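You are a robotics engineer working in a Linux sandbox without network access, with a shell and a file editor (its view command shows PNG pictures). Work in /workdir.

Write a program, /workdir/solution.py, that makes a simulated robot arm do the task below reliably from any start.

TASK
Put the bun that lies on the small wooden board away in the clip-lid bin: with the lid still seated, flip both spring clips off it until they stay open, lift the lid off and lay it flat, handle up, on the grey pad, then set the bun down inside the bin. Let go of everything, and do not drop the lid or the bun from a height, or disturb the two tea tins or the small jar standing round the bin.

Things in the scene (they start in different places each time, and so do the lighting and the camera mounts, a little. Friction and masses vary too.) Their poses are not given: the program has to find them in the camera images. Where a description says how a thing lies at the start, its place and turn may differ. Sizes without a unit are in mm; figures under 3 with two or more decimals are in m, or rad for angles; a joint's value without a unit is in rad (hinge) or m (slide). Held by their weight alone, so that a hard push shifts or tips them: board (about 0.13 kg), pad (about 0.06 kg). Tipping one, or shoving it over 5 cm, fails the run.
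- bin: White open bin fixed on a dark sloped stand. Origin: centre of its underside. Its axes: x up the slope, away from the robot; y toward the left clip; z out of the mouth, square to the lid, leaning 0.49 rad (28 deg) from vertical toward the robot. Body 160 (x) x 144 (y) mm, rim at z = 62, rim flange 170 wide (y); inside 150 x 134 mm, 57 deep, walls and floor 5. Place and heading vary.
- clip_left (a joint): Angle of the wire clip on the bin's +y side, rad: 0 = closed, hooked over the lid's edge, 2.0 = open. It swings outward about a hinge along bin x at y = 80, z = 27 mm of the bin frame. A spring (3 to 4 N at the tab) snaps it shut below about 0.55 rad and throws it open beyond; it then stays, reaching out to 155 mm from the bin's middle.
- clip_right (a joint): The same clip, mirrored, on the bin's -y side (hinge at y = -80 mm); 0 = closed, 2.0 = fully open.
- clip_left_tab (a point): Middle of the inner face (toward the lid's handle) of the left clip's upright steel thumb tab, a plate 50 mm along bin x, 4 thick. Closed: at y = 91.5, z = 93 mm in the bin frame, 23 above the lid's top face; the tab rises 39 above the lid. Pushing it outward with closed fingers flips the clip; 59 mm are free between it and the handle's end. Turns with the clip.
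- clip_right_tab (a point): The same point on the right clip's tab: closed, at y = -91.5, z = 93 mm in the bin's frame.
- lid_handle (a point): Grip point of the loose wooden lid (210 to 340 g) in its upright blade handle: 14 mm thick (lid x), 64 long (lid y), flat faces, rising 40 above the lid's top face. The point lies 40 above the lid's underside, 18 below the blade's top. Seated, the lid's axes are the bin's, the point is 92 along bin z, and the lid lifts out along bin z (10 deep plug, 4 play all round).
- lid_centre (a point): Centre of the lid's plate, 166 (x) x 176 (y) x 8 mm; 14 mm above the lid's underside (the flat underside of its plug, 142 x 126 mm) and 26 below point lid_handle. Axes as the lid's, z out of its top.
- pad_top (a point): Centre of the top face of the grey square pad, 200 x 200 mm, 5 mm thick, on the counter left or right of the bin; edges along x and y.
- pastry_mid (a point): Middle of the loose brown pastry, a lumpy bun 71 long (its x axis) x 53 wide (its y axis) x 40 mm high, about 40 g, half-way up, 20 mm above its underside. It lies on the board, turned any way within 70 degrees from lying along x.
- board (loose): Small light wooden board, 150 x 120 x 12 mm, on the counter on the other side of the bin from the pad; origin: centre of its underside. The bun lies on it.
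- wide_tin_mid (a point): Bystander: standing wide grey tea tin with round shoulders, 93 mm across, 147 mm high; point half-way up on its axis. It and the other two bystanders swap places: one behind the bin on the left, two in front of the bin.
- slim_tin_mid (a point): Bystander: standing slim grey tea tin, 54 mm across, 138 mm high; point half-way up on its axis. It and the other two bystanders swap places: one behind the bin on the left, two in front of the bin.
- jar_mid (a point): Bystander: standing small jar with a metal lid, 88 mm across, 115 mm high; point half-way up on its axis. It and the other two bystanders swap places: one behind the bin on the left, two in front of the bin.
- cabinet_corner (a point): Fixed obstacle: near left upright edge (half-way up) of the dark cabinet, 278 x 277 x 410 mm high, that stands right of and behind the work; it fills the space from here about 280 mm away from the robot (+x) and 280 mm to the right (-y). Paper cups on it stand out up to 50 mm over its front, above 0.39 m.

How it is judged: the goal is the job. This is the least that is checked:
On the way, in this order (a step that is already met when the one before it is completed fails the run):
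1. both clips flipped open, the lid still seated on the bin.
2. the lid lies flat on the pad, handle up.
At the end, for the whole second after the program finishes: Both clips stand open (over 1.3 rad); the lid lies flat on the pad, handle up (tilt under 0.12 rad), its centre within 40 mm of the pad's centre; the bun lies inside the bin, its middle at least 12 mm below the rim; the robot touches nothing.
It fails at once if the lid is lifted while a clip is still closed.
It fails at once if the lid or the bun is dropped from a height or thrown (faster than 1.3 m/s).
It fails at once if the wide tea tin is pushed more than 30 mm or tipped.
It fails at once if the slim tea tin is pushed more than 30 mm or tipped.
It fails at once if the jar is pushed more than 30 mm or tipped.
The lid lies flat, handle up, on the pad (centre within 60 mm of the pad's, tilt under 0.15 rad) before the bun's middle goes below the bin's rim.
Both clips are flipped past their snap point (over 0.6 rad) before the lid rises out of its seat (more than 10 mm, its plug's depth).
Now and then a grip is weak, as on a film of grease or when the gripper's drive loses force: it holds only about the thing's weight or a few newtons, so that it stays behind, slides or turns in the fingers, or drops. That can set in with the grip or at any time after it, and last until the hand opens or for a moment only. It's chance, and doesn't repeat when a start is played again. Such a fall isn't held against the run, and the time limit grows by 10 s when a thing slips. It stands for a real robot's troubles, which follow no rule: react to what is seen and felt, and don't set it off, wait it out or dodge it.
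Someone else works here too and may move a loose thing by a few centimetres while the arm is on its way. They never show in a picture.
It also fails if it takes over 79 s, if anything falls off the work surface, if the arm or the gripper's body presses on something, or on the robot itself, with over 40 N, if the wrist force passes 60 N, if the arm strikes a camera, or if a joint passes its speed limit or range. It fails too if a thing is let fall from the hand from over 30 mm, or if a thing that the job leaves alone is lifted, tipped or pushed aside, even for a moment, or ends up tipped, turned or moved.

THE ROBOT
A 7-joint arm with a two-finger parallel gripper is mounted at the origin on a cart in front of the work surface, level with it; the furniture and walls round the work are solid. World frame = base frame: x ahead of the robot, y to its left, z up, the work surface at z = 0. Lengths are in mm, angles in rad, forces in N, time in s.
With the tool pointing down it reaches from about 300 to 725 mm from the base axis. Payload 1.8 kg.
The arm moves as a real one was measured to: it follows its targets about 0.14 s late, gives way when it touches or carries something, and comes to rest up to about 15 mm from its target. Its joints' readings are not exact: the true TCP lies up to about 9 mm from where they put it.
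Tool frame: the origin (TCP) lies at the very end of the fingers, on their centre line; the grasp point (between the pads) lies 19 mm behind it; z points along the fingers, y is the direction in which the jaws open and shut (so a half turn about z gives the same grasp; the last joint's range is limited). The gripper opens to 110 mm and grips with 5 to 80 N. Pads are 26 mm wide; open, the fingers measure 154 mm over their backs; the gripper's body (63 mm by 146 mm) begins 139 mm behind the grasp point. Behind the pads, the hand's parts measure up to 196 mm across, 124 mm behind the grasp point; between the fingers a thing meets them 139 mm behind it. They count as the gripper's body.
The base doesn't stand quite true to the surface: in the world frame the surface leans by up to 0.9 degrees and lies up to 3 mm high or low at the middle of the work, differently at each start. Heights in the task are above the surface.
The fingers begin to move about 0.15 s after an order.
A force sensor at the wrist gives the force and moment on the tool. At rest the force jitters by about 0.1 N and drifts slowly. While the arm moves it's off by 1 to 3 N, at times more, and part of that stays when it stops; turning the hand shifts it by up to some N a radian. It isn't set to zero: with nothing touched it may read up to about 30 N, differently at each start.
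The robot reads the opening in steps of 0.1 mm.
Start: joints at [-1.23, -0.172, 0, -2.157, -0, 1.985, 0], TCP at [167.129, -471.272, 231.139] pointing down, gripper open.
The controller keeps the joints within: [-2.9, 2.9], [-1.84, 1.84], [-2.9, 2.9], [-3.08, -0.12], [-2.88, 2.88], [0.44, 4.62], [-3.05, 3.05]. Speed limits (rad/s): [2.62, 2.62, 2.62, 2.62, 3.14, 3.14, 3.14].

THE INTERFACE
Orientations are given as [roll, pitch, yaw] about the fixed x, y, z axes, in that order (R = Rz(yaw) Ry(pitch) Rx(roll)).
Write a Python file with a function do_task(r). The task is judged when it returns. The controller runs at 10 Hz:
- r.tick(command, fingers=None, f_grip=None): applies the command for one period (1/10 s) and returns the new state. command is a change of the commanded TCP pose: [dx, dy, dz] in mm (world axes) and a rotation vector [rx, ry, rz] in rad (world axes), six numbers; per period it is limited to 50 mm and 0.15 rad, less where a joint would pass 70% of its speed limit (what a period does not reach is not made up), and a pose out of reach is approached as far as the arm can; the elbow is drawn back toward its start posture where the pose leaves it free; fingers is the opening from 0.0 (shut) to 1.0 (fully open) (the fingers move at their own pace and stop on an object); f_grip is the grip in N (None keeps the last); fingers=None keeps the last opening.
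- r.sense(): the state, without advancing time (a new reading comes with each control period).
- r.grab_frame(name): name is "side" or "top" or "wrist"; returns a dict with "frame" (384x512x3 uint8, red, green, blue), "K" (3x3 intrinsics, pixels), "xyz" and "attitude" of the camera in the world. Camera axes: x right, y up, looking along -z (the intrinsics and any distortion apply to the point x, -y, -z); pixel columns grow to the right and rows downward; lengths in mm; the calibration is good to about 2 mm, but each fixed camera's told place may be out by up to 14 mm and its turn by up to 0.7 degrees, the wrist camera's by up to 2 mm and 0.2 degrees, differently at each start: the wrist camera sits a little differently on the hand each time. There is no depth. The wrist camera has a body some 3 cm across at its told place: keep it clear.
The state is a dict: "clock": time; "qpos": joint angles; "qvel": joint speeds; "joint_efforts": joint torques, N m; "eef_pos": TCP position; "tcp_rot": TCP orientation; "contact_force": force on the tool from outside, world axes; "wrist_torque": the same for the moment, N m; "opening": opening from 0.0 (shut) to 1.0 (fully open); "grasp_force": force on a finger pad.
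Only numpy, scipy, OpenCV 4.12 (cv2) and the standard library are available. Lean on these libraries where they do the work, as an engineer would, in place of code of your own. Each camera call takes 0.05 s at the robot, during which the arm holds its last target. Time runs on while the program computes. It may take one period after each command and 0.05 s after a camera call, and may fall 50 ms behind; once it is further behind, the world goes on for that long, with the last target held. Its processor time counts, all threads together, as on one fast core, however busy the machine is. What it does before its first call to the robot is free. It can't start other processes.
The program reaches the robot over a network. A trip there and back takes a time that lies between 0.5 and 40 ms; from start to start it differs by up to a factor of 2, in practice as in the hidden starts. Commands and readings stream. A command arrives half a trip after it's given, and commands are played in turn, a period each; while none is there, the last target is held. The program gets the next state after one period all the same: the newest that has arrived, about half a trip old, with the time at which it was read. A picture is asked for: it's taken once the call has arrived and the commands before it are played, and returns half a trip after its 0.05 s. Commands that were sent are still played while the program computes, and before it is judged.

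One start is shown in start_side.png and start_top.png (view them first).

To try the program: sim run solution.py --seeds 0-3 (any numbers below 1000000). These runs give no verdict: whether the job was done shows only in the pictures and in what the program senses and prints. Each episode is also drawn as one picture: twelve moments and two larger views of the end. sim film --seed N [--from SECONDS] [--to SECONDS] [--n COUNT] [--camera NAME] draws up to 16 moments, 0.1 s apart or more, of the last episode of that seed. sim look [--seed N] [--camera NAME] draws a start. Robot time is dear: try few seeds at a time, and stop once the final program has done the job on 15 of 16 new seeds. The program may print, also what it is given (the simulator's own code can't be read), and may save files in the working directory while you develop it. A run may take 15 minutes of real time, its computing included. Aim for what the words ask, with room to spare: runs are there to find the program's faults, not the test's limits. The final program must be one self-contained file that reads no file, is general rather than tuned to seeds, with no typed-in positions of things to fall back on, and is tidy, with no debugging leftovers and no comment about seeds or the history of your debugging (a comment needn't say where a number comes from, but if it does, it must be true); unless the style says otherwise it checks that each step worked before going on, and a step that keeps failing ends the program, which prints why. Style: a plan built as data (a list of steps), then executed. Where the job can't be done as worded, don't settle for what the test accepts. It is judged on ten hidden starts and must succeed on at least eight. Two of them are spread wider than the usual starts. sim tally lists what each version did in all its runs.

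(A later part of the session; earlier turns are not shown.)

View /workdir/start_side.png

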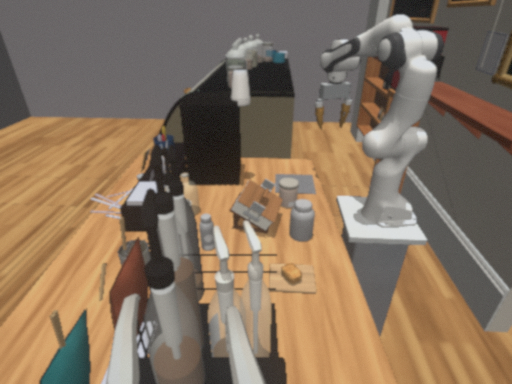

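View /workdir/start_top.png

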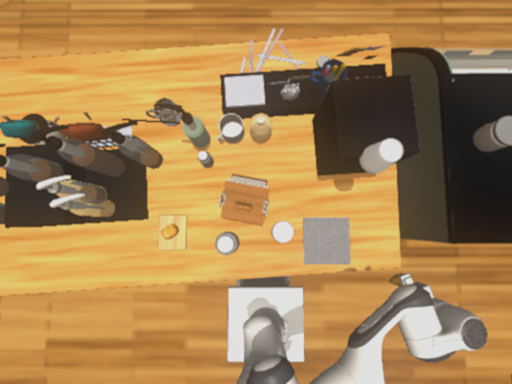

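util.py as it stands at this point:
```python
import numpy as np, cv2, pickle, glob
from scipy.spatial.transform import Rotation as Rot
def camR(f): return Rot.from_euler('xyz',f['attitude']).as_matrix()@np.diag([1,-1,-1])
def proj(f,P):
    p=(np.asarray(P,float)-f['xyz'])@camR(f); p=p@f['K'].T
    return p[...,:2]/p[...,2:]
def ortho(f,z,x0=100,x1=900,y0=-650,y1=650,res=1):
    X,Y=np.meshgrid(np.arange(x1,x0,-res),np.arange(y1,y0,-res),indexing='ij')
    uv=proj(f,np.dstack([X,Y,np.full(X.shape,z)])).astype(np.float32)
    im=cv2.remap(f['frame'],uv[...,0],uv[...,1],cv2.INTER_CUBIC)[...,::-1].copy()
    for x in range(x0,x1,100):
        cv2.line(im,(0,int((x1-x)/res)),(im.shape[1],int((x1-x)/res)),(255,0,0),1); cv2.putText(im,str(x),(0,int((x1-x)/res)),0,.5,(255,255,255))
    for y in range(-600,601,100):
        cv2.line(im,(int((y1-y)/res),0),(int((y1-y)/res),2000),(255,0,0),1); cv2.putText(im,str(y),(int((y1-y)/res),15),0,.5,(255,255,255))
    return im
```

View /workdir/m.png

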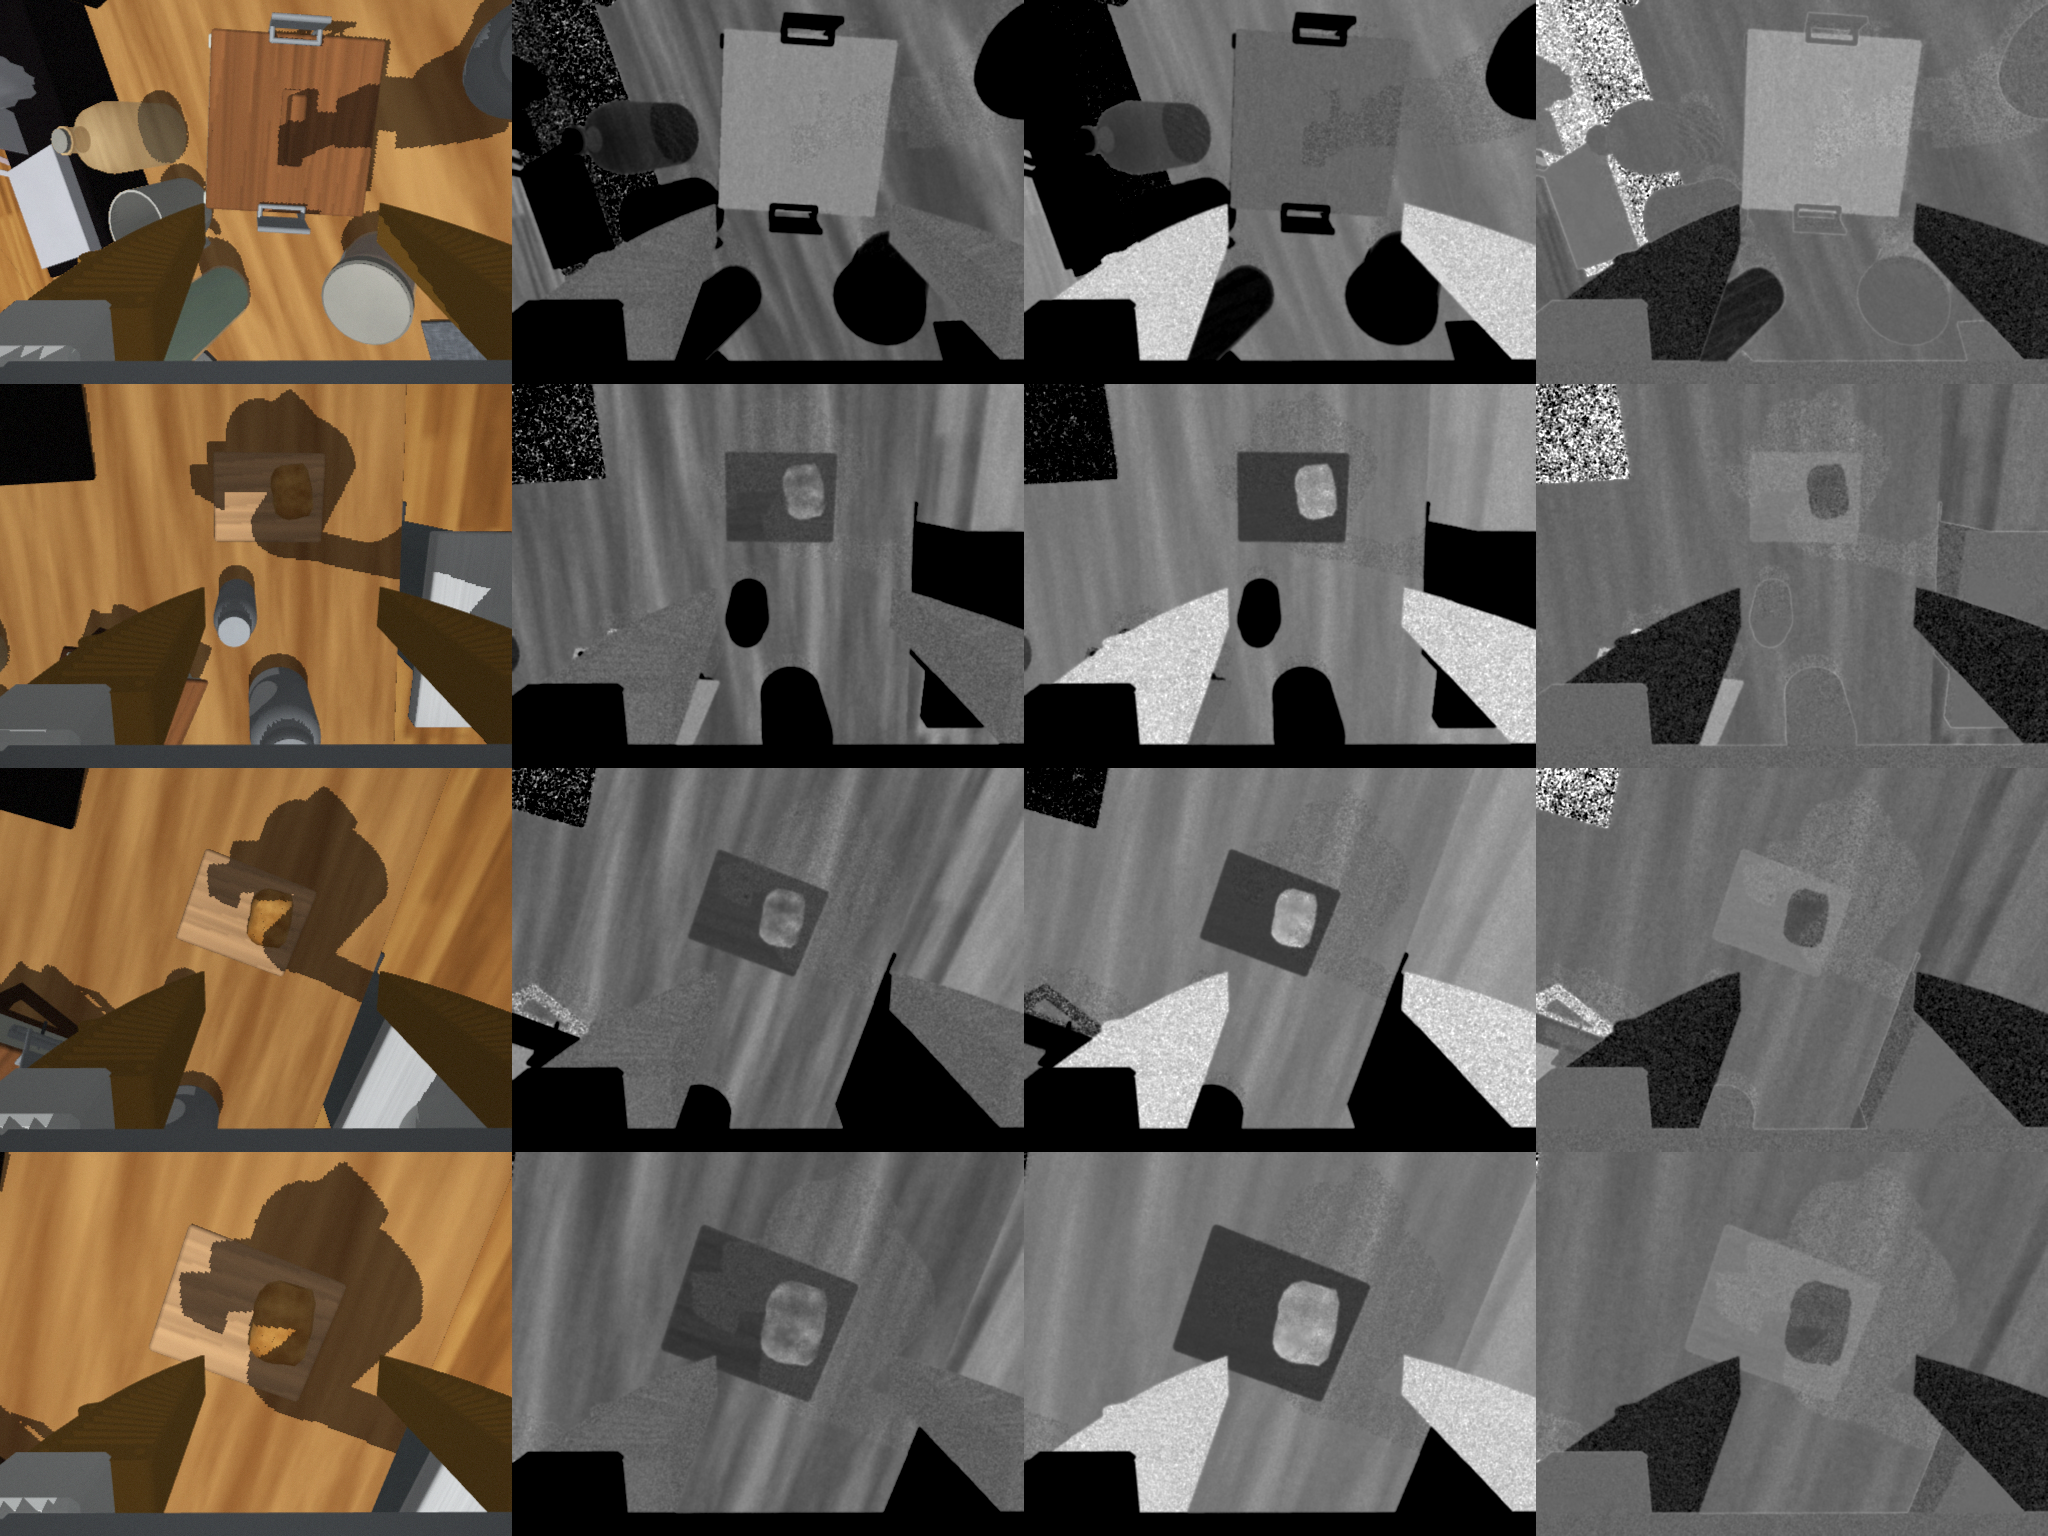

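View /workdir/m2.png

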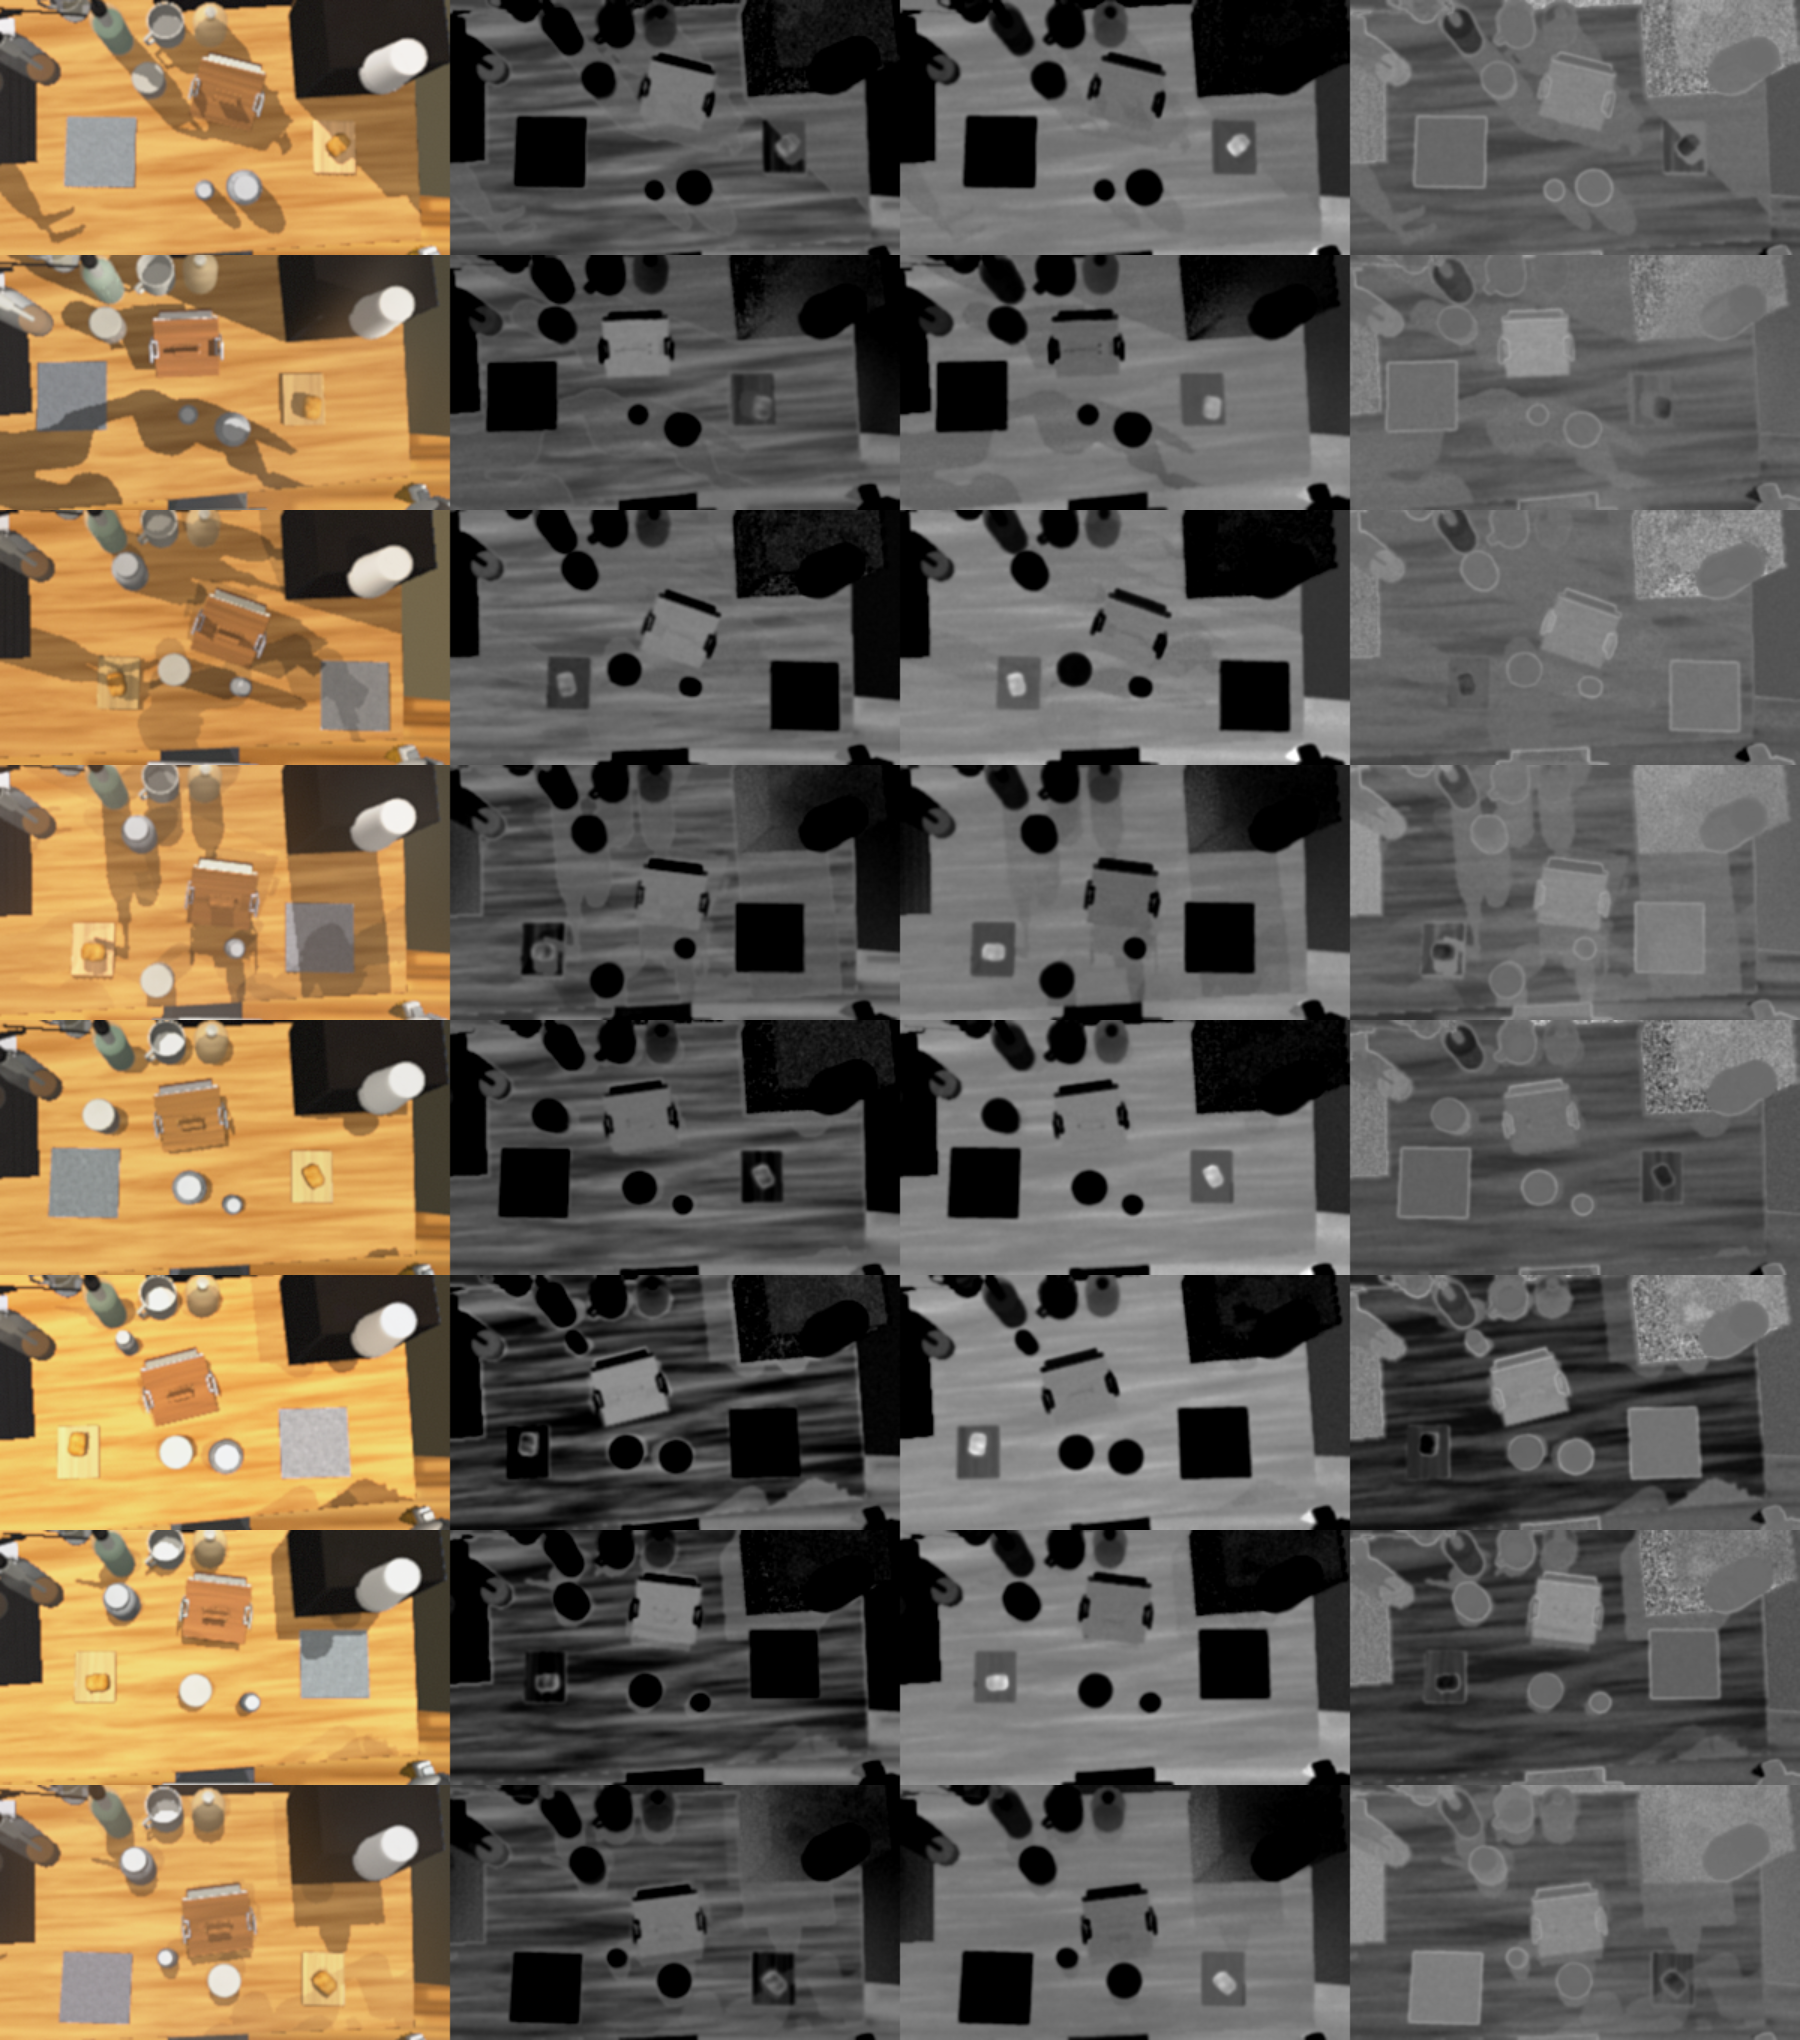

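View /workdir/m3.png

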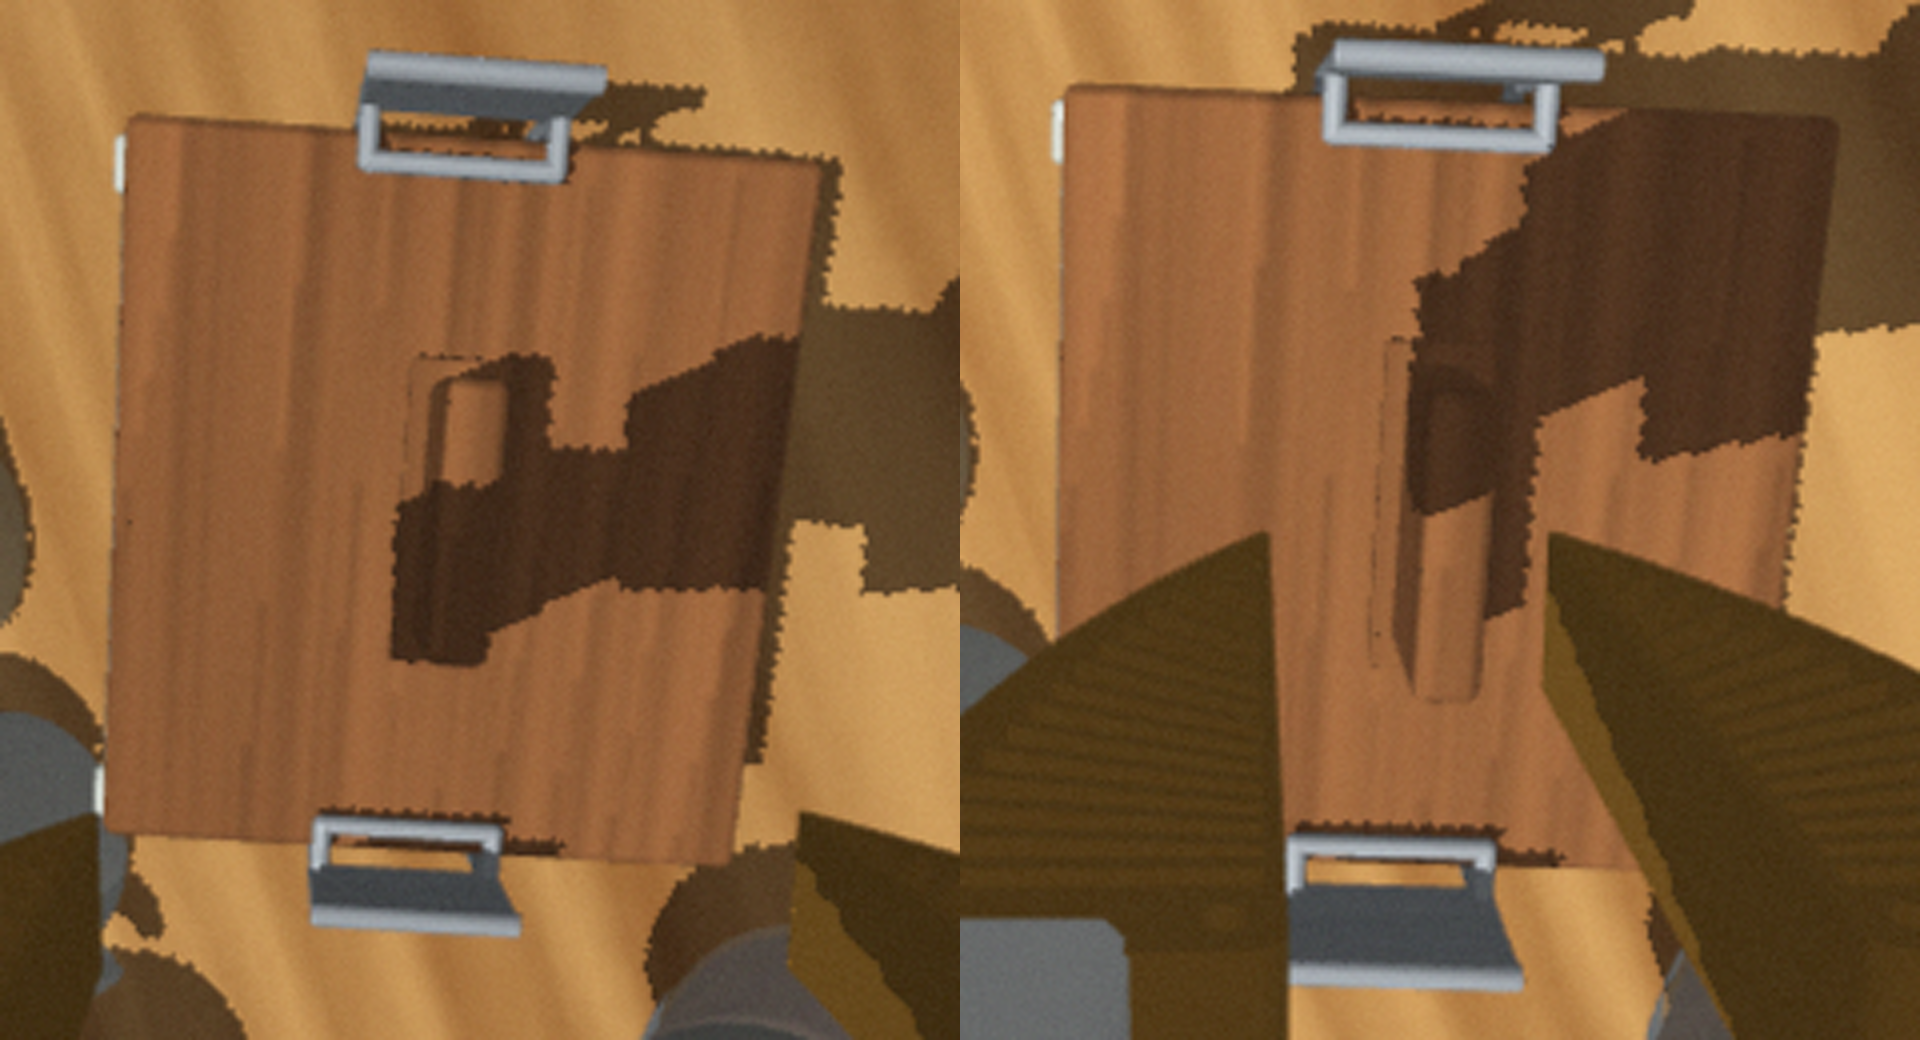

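```bash
cd /workdir; cat > a3.py <<'E'
from util import *
from scipy.optimize import least_squares
np.set_printoptions(precision=2,suppress=True,linewidth=160)
log,shots=pickle.load(open('d/survey.pkl','rb'))
S={t:f for t,n,f,s in shots if n=='wrist'}
def ch(im):
    L=np.log(cv2.GaussianBlur(im.astype(np.float32),(0,0),0.8)+2)
    return L[...,0]-L[...,1],L[...,1]-L[...,2]
for t in 'cdf':
    f=S[t]; a,b=ch(f['frame']); c=a-0.6*b
    m=cv2.morphologyEx(((c>0.1)&(a>0.35)).astype(np.uint8),cv2.MORPH_OPEN,np.ones((5,5)))
    cn=max(cv2.findContours(m,cv2.RETR_EXTERNAL,cv2.CHAIN_APPROX_NONE)[0],key=cv2.contourArea)
    q=cv2.approxPolyN(cn,4).reshape(4,2).astype(float); print(q.tolist())
    C=np.array([[83,88,0],[83,-88,0],[-83,-88,0],[-83,88,0.]])
    def res(x):
        uv=proj(f,Rot.from_euler('xyz',x[3:]).apply(C)+x[:3])
        return (uv-q[[np.argmin(np.linalg.norm(q-u,axis=1)) for u in uv]]).ravel()
    r=least_squares(res,[590,80,130,0,-.49,-.33],x_scale=[1,1,1,.01,.01,.01]); print(r.x,r.fun)
f=S['j']; a,b=ch(f['frame'])
for n,(u,v) in dict(bun=(282,170),board=(200,150),table=(100,100),tableshadow=(350,80),finger=(150,260),fing2=(470,270)).items(): print(n,a[v-4:v+4,u-4:u+4].mean(),b[v-4:v+4,u-4:u+4].mean(),b[v-4:v+4,u-4:u+4].std(),f['frame'][v,u])
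s=[s for t,n,f,s in shots if t=='e' and n=='wrist'][0]
R=Rot.from_euler('xyz',s['tcp_rot']); print(proj(S['e'],s['eef_pos']+R.apply([[0,0,0],[13,0,0],[8,0,0]])))
cv2.imwrite('m.png',np.hstack([cv2.resize(S[k]['frame'][170:384,130:450,::-1],None,fx=3,fy=3,interpolation=cv2.INTER_CUBIC) for k in 'eg']))
E
python3 a3.py
```

View /workdir/m.png

```text
[[357.0, 59.0], [341.0, 204.0], [211.0, 197.0], [216.0, 51.0]]
[582.6   89.48 117.58   0.02  -0.49  -0.39] [ 0.06 -0.11 -0.17 -0.09 -0.02  0.19  0.14  0.  ]
[[385.0, 40.0], [362.0, 216.0], [206.0, 207.0], [212.0, 29.0]]
[582.26  89.34 117.65   0.02  -0.48  -0.39] [-0.03 -0.08 -0.11 -0.02  0.03  0.14  0.12 -0.06]
[[399.0, 31.0], [371.0, 229.0], [195.0, 219.0], [201.0, 18.0]]
[581.77  89.54 118.41   0.03  -0.48  -0.39] [ 0.48  0.04  0.02 -0.25 -0.22 -0.16 -0.25  0.42]
bun 0.35856044 0.69406545 0.02104718 [85 58 25]
board 0.26148295 0.3345695 0.008079307 [91 71 50]
table 0.3113857 0.5581763 0.007557358 [184 133  76]
tableshadow 0.39815 0.6145984 0.038009167 [69 47 25]
finger 0.32913125 0.91012394 0.03373062 [76 54 21]
fing2 0.32903993 0.9088334 0.037249073 [65 46 19]
[[289.69 221.99]
 [290.11 202.33]
 [289.94 209.95]]
```

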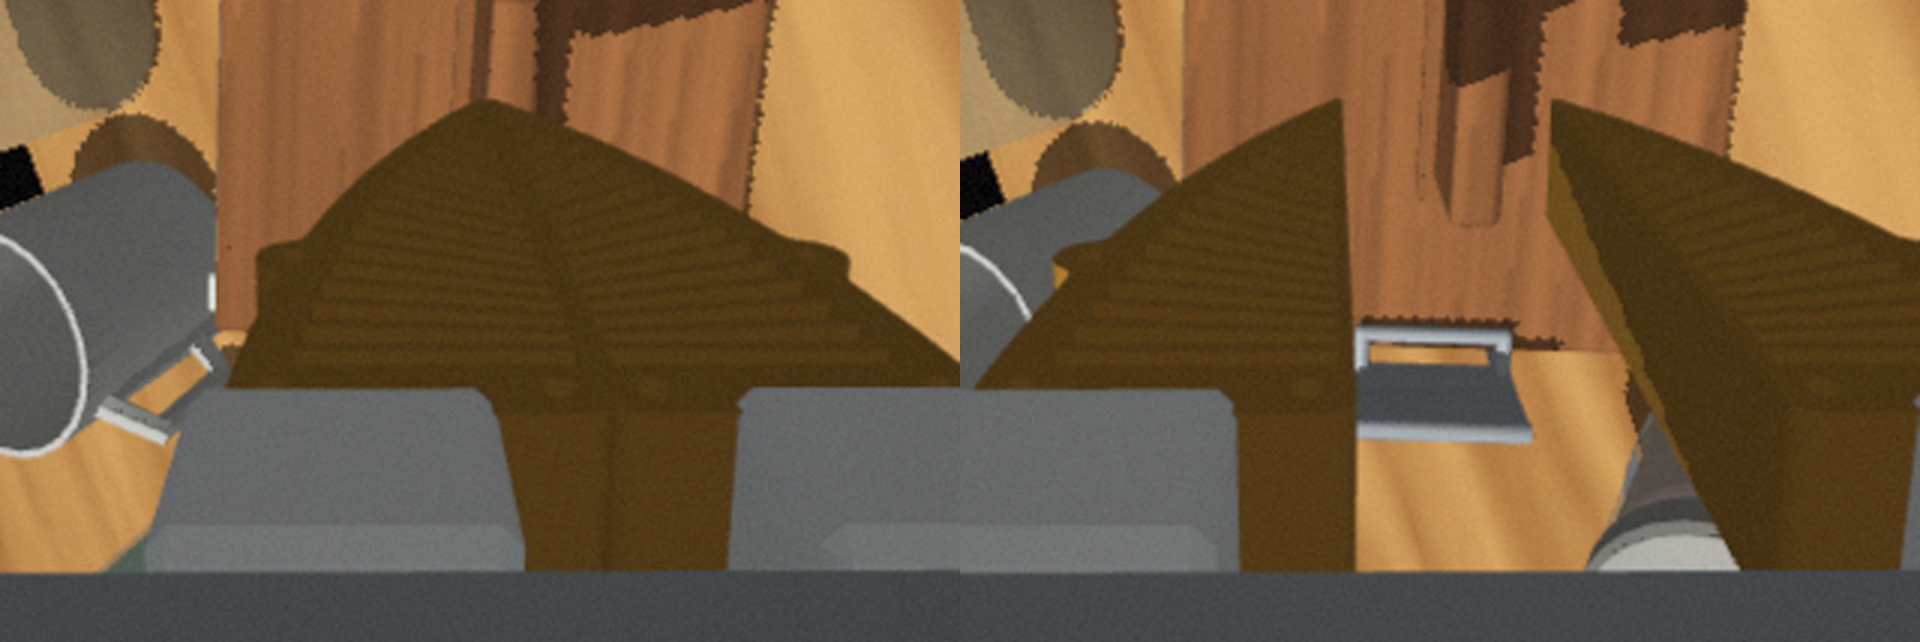

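```bash
cd /workdir; cat > top.py <<'E'
import cv2, numpy as np
from scipy.spatial.transform import Rotation as Rot
SLOPE=0.49
class Picture:
    def __init__(self, shot):
        self.K = shot["K"]; self.eye = np.asarray(shot["xyz"], float)
        self.axes = Rot.from_euler("xyz", shot["attitude"]).as_matrix() @ np.diag([1, -1, -1])
        self.rgb = cv2.GaussianBlur(shot["frame"].astype(np.float32), (0, 0), 0.8)
        log = cv2.log(self.rgb + 2)
        self.red = log[..., 0] - log[..., 1]
        self.yellow = log[..., 1] - log[..., 2]
        self.light = self.rgb.mean(axis=2)
    def project(self, points):
        p = (np.asarray(points, float) - self.eye) @ self.axes @ self.K.T
        return p[..., :2] / p[..., 2:]
    def sample(self, channel, points):
        uv = self.project(points).astype(np.float32)
        uv2=uv.reshape(-1,uv.shape[-2],2)
        return cv2.remap(channel, uv2, None, cv2.INTER_LINEAR, borderMode=cv2.BORDER_REPLICATE).reshape(uv.shape[:-1])
CELL=4.
def grid(z):
    x,y=np.meshgrid(np.arange(220,790,CELL),np.arange(-620,660,CELL),indexing='ij')
    return np.dstack([x,y,np.full(x.shape,z)])
def mean_over(img,stencil):
    return cv2.filter2D(img,-1,(stencil/stencil.sum()).astype(np.float32),borderType=cv2.BORDER_REPLICATE)
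def offs(r):
    v=np.arange(-round(r/CELL),round(r/CELL)+1)*CELL
    return np.meshgrid(v,v,indexing='ij')
def peak(score,g):
    i=np.unravel_index(np.argmax(score),score.shape); return g[i].copy(),float(score[i])
def layers(pic):
    wood=np.median(pic.sample(pic.yellow,grid(0)))
    grey=np.clip((0.8-pic.yellow/wood)/0.5,0,1)
    return wood,grey,(grey*(pic.light>55)).astype(np.float32)
def find_bin(pic):
    wood,grey,pale=layers(pic); g=grid(118); G=pic.sample(grey,g); P=pic.sample(pale,g)
    u,v=offs(140); best=(-9,)
    for h in np.arange(-0.7,0.71,0.05):
        x=u*np.cos(h)+v*np.sin(h); y=-u*np.sin(h)+v*np.cos(h)
        parts=[mean_over(P,(abs(x+6)<22)&(abs(y-s*88)<8)) for s in (1,-1)]+[mean_over(P,(abs(x-83)<7)&(abs(y)<70))]
        sc=np.min(parts,axis=0)+np.mean(parts,axis=0)-3*mean_over(G,(abs(x)<64)&(abs(y)<68))-mean_over(G,(abs(abs(x+6)-50)<14)&(abs(y)<86))
        p,s=peak(sc,g)
        if s>best[0]: best=(s,p,h)
    return best
def find_pad(pic):
    wood,grey,pale=layers(pic); g=grid(5); u,v=offs(112); d=np.maximum(abs(u),abs(v))
    P=pic.sample(pale,g);G=pic.sample(grey,g)
    return peak(mean_over(0.5*(P+G),d<=98)-0.5*mean_over(P,d>102),g)
def find_bun(pic):
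    wood,grey,pale=layers(pic); g=grid(32); u,v=offs(56); d=np.hypot(u,v)
    Y=np.maximum(pic.sample(pic.yellow,g)/wood,0.6); G=pic.sample(grey,g)
    return peak(mean_over(Y,d<22)-mean_over(np.where(G>.7,1,Y).astype(np.float32),(d>38)&(d<54)),g)
E
cat > a4.py <<'E'
from top import *
import pickle,glob,time
d=pickle.load(open(glob.glob('d/p*.pkl')[0],'rb'))['top']
ims=[]
for i in range(1,43):
    f=dict(d); im=cv2.imread(f'pics/look_{i}.png'); f['frame']=im[...,::-1]
    t=time.process_time()
    pic=Picture(f); s,p,h=find_bin(pic); pad,ps=find_pad(pic); bun,bs=find_bun(pic)
    print(i,round(s,2),p,round(h,2),pad,round(ps,2),bun,round(bs,2),round(time.process_time()-t,2))
    R=Rot.from_euler('xyz',[0,-.49,h])
    cv2.polylines(im,[pic.project(p+R.apply([[83,88,0],[83,-88,0],[-83,-88,0],[-83,88,0.]])).round().astype(int)],True,(255,0,0))
    cv2.polylines(im,[pic.project(pad+np.array([[1,1,0],[1,-1,0],[-1,-1,0],[-1,1,0.]])*100).round().astype(int)],True,(0,255,0))
    cv2.circle(im,tuple(pic.project(bun).round().astype(int)),10,(0,0,255))
    ims.append(im[110:280,120:420])
cv2.imwrite('m.png',np.vstack([np.hstack(ims[i:i+6]) for i in range(0,42,6)]))
E
python3 a4.py
```

View /workdir/m.png

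```text
1 1.97 [676. -28. 118.] 0.35 [524. 256.   5.] 0.95 [ 544. -392.   32.] 0.61 0.39
2 1.86 [564.   8. 118.] -0.35 [412. 352.   5.] 0.97 [ 440. -312.   32.] 0.66 0.41
3 1.9 [612.  24. 118.] 0.05 [ 496. -276.    5.] 0.98 [524. 364.  32.] 0.73 0.36
4 1.93 [596. -36. 118.] -0.3 [428. 292.   5.] 0.95 [ 420. -368.   32.] 0.76 0.44
5 1.93 [564. 124. 118.] -0.15 [372. 440.   5.] 0.97 [ 412. -236.   32.] 0.75 0.43
6 1.85 [616. 120. 118.] -0.1 [ 476. -220.    5.] 0.97 [472. 436.  32.] 0.74 0.36
7 1.81 [616. 164. 118.] -0.2 [ 452. -220.    5.] 0.96 [452. 476.  32.] 0.63 0.36
8 1.95 [564. 108. 118.] 0.2 [ 420. -272.    5.] 0.97 [416. 404.  32.] 0.75 0.35
9 1.87 [648.  40. 118.] 0.2 [ 448. -288.    5.] 0.98 [472. 404.  32.] 0.67 0.41
10 1.94 [612.  36. 118.] -0.3 [ 436. -260.    5.] 0.98 [408. 412.  32.] 0.57 0.39
11 1.91 [624. -20. 118.] -0.25 [468. 344.   5.] 0.95 [ 480. -328.   32.] 0.76 0.36
12 1.9 [492.  96. 118.] -0.3 [ 348. -292.    5.] 0.98 [368. 400.  32.] 0.74 0.36
13 1.92 [568. -12. 118.] -0.15 [420. 304.   5.] 0.95 [ 424. -404.   32.] 0.61 0.35
14 1.94 [560.  56. 118.] 0.3 [ 368. -248.    5.] 0.94 [372. 404.  32.] 0.71 0.38
15 1.88 [548. -24. 118.] -0.35 [ 404. -392.    5.] 0.96 [396. 284.  32.] 0.68 0.36
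16 1.89 [656.  12. 118.] -0.1 [ 520. -332.    5.] 0.98 [468. 344.  32.] 0.67 0.4
17 1.72 [620.  20. 118.] -0.05 [ 464. -308.    5.] 0.96 [452. 364.  32.] 0.57 0.39
18 1.86 [616. 116. 118.] -0.35 [472. 396.   5.] 0.98 [ 512. -200.   32.] 0.64 0.39
19 1.87 [628.  56. 118.] -0.35 [ 488. -320.    5.] 0.98 [492. 356.  32.] 0.61 0.37
20 1.93 [628.  92. 118.] 0.05 [500. 428.   5.] 0.97 [ 468. -260.   32.] 0.49 0.38
21 1.9 [564. -24. 118.] -0.35 [ 400. -324.    5.] 0.98 [416. 304.  32.] 0.65 0.34
22 1.99 [576.  16. 118.] 0.1 [420. 384.   5.] 0.99 [ 416. -280.   32.] 0.73 0.36
23 1.97 [548. -28. 118.] -0.35 [ 368. -384.    5.] 0.97 [408. 292.  32.] 0.58 0.36
24 1.84 [536. -80. 118.] 0.0 [ 392. -364.    5.] 0.96 [420. 264.  32.] 0.67 0.34
25 1.84 [516.  -8. 118.] -0.15 [ 408. -288.    5.] 0.98 [368. 360.  32.] 0.7 0.34
26 1.83 [532.  56. 118.] 0.15 [388. 400.   5.] 0.99 [ 372. -208.   32.] 0.66 0.34
27 1.89 [548. -80. 118.] -0.15 [388. 292.   5.] 0.98 [ 364. -356.   32.] 0.69 0.34
28 1.89 [656.  96. 118.] -0.35 [476. 400.   5.] 0.95 [ 488. -236.   32.] 0.69 0.34
29 1.93 [500. -24. 118.] -0.05 [332. 288.   5.] 0.96 [ 356. -392.   32.] 0.65 0.35
30 1.98 [620.  40. 118.] 0.05 [ 492. -240.    5.] 0.98 [488. 376.  32.] 0.62 0.35
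31 1.95 [552. -48. 118.] 0.0 [ 404. -312.    5.] 0.98 [392. 308.  32.] 0.66 0.37
32 1.94 [576. 152. 118.] -0.15 [ 452. -172.    5.] 0.97 [476. 488.  32.] 0.73 0.35
33 1.98 [616.  64. 118.] -0.2 [452. 380.   5.] 0.99 [ 468. -296.   32.] 0.75 0.35
34 1.8 [548.  56. 118.] 0.15 [424. 380.   5.] 0.96 [ 432. -276.   32.] 0.62 0.35
35 1.86 [624.  84. 118.] 0.35 [504. 456.   5.] 0.88 [ 488. -196.   32.] 0.61 0.35
36 1.81 [536. -80. 118.] -0.05 [ 400. -388.    5.] 0.97 [384. 248.  32.] 0.61 0.35
37 1.92 [608.  80. 118.] 0.1 [436. 388.   5.] 0.96 [ 460. -260.   32.] 0.69 0.35
38 1.84 [588.  80. 118.] 0.1 [436. 440.   5.] 0.96 [ 392. -204.   32.] 0.65 0.36
39 1.9 [540. 108. 118.] -0.15 [ 408. -248.    5.] 0.98 [440. 420.  32.] 0.69 0.37
40 1.96 [544. -40. 118.] -0.35 [ 344. -384.    5.] 0.95 [396. 280.  32.] 0.68 0.36
41 1.83 [564.  80. 118.] 0.2 [380. 408.   5.] 0.97 [ 420. -280.   32.] 0.56 0.37
42 1.85 [500.   4. 118.] 0.1 [324. 356.   5.] 0.94 [ 344. -288.   32.] 0.61 0.42
```

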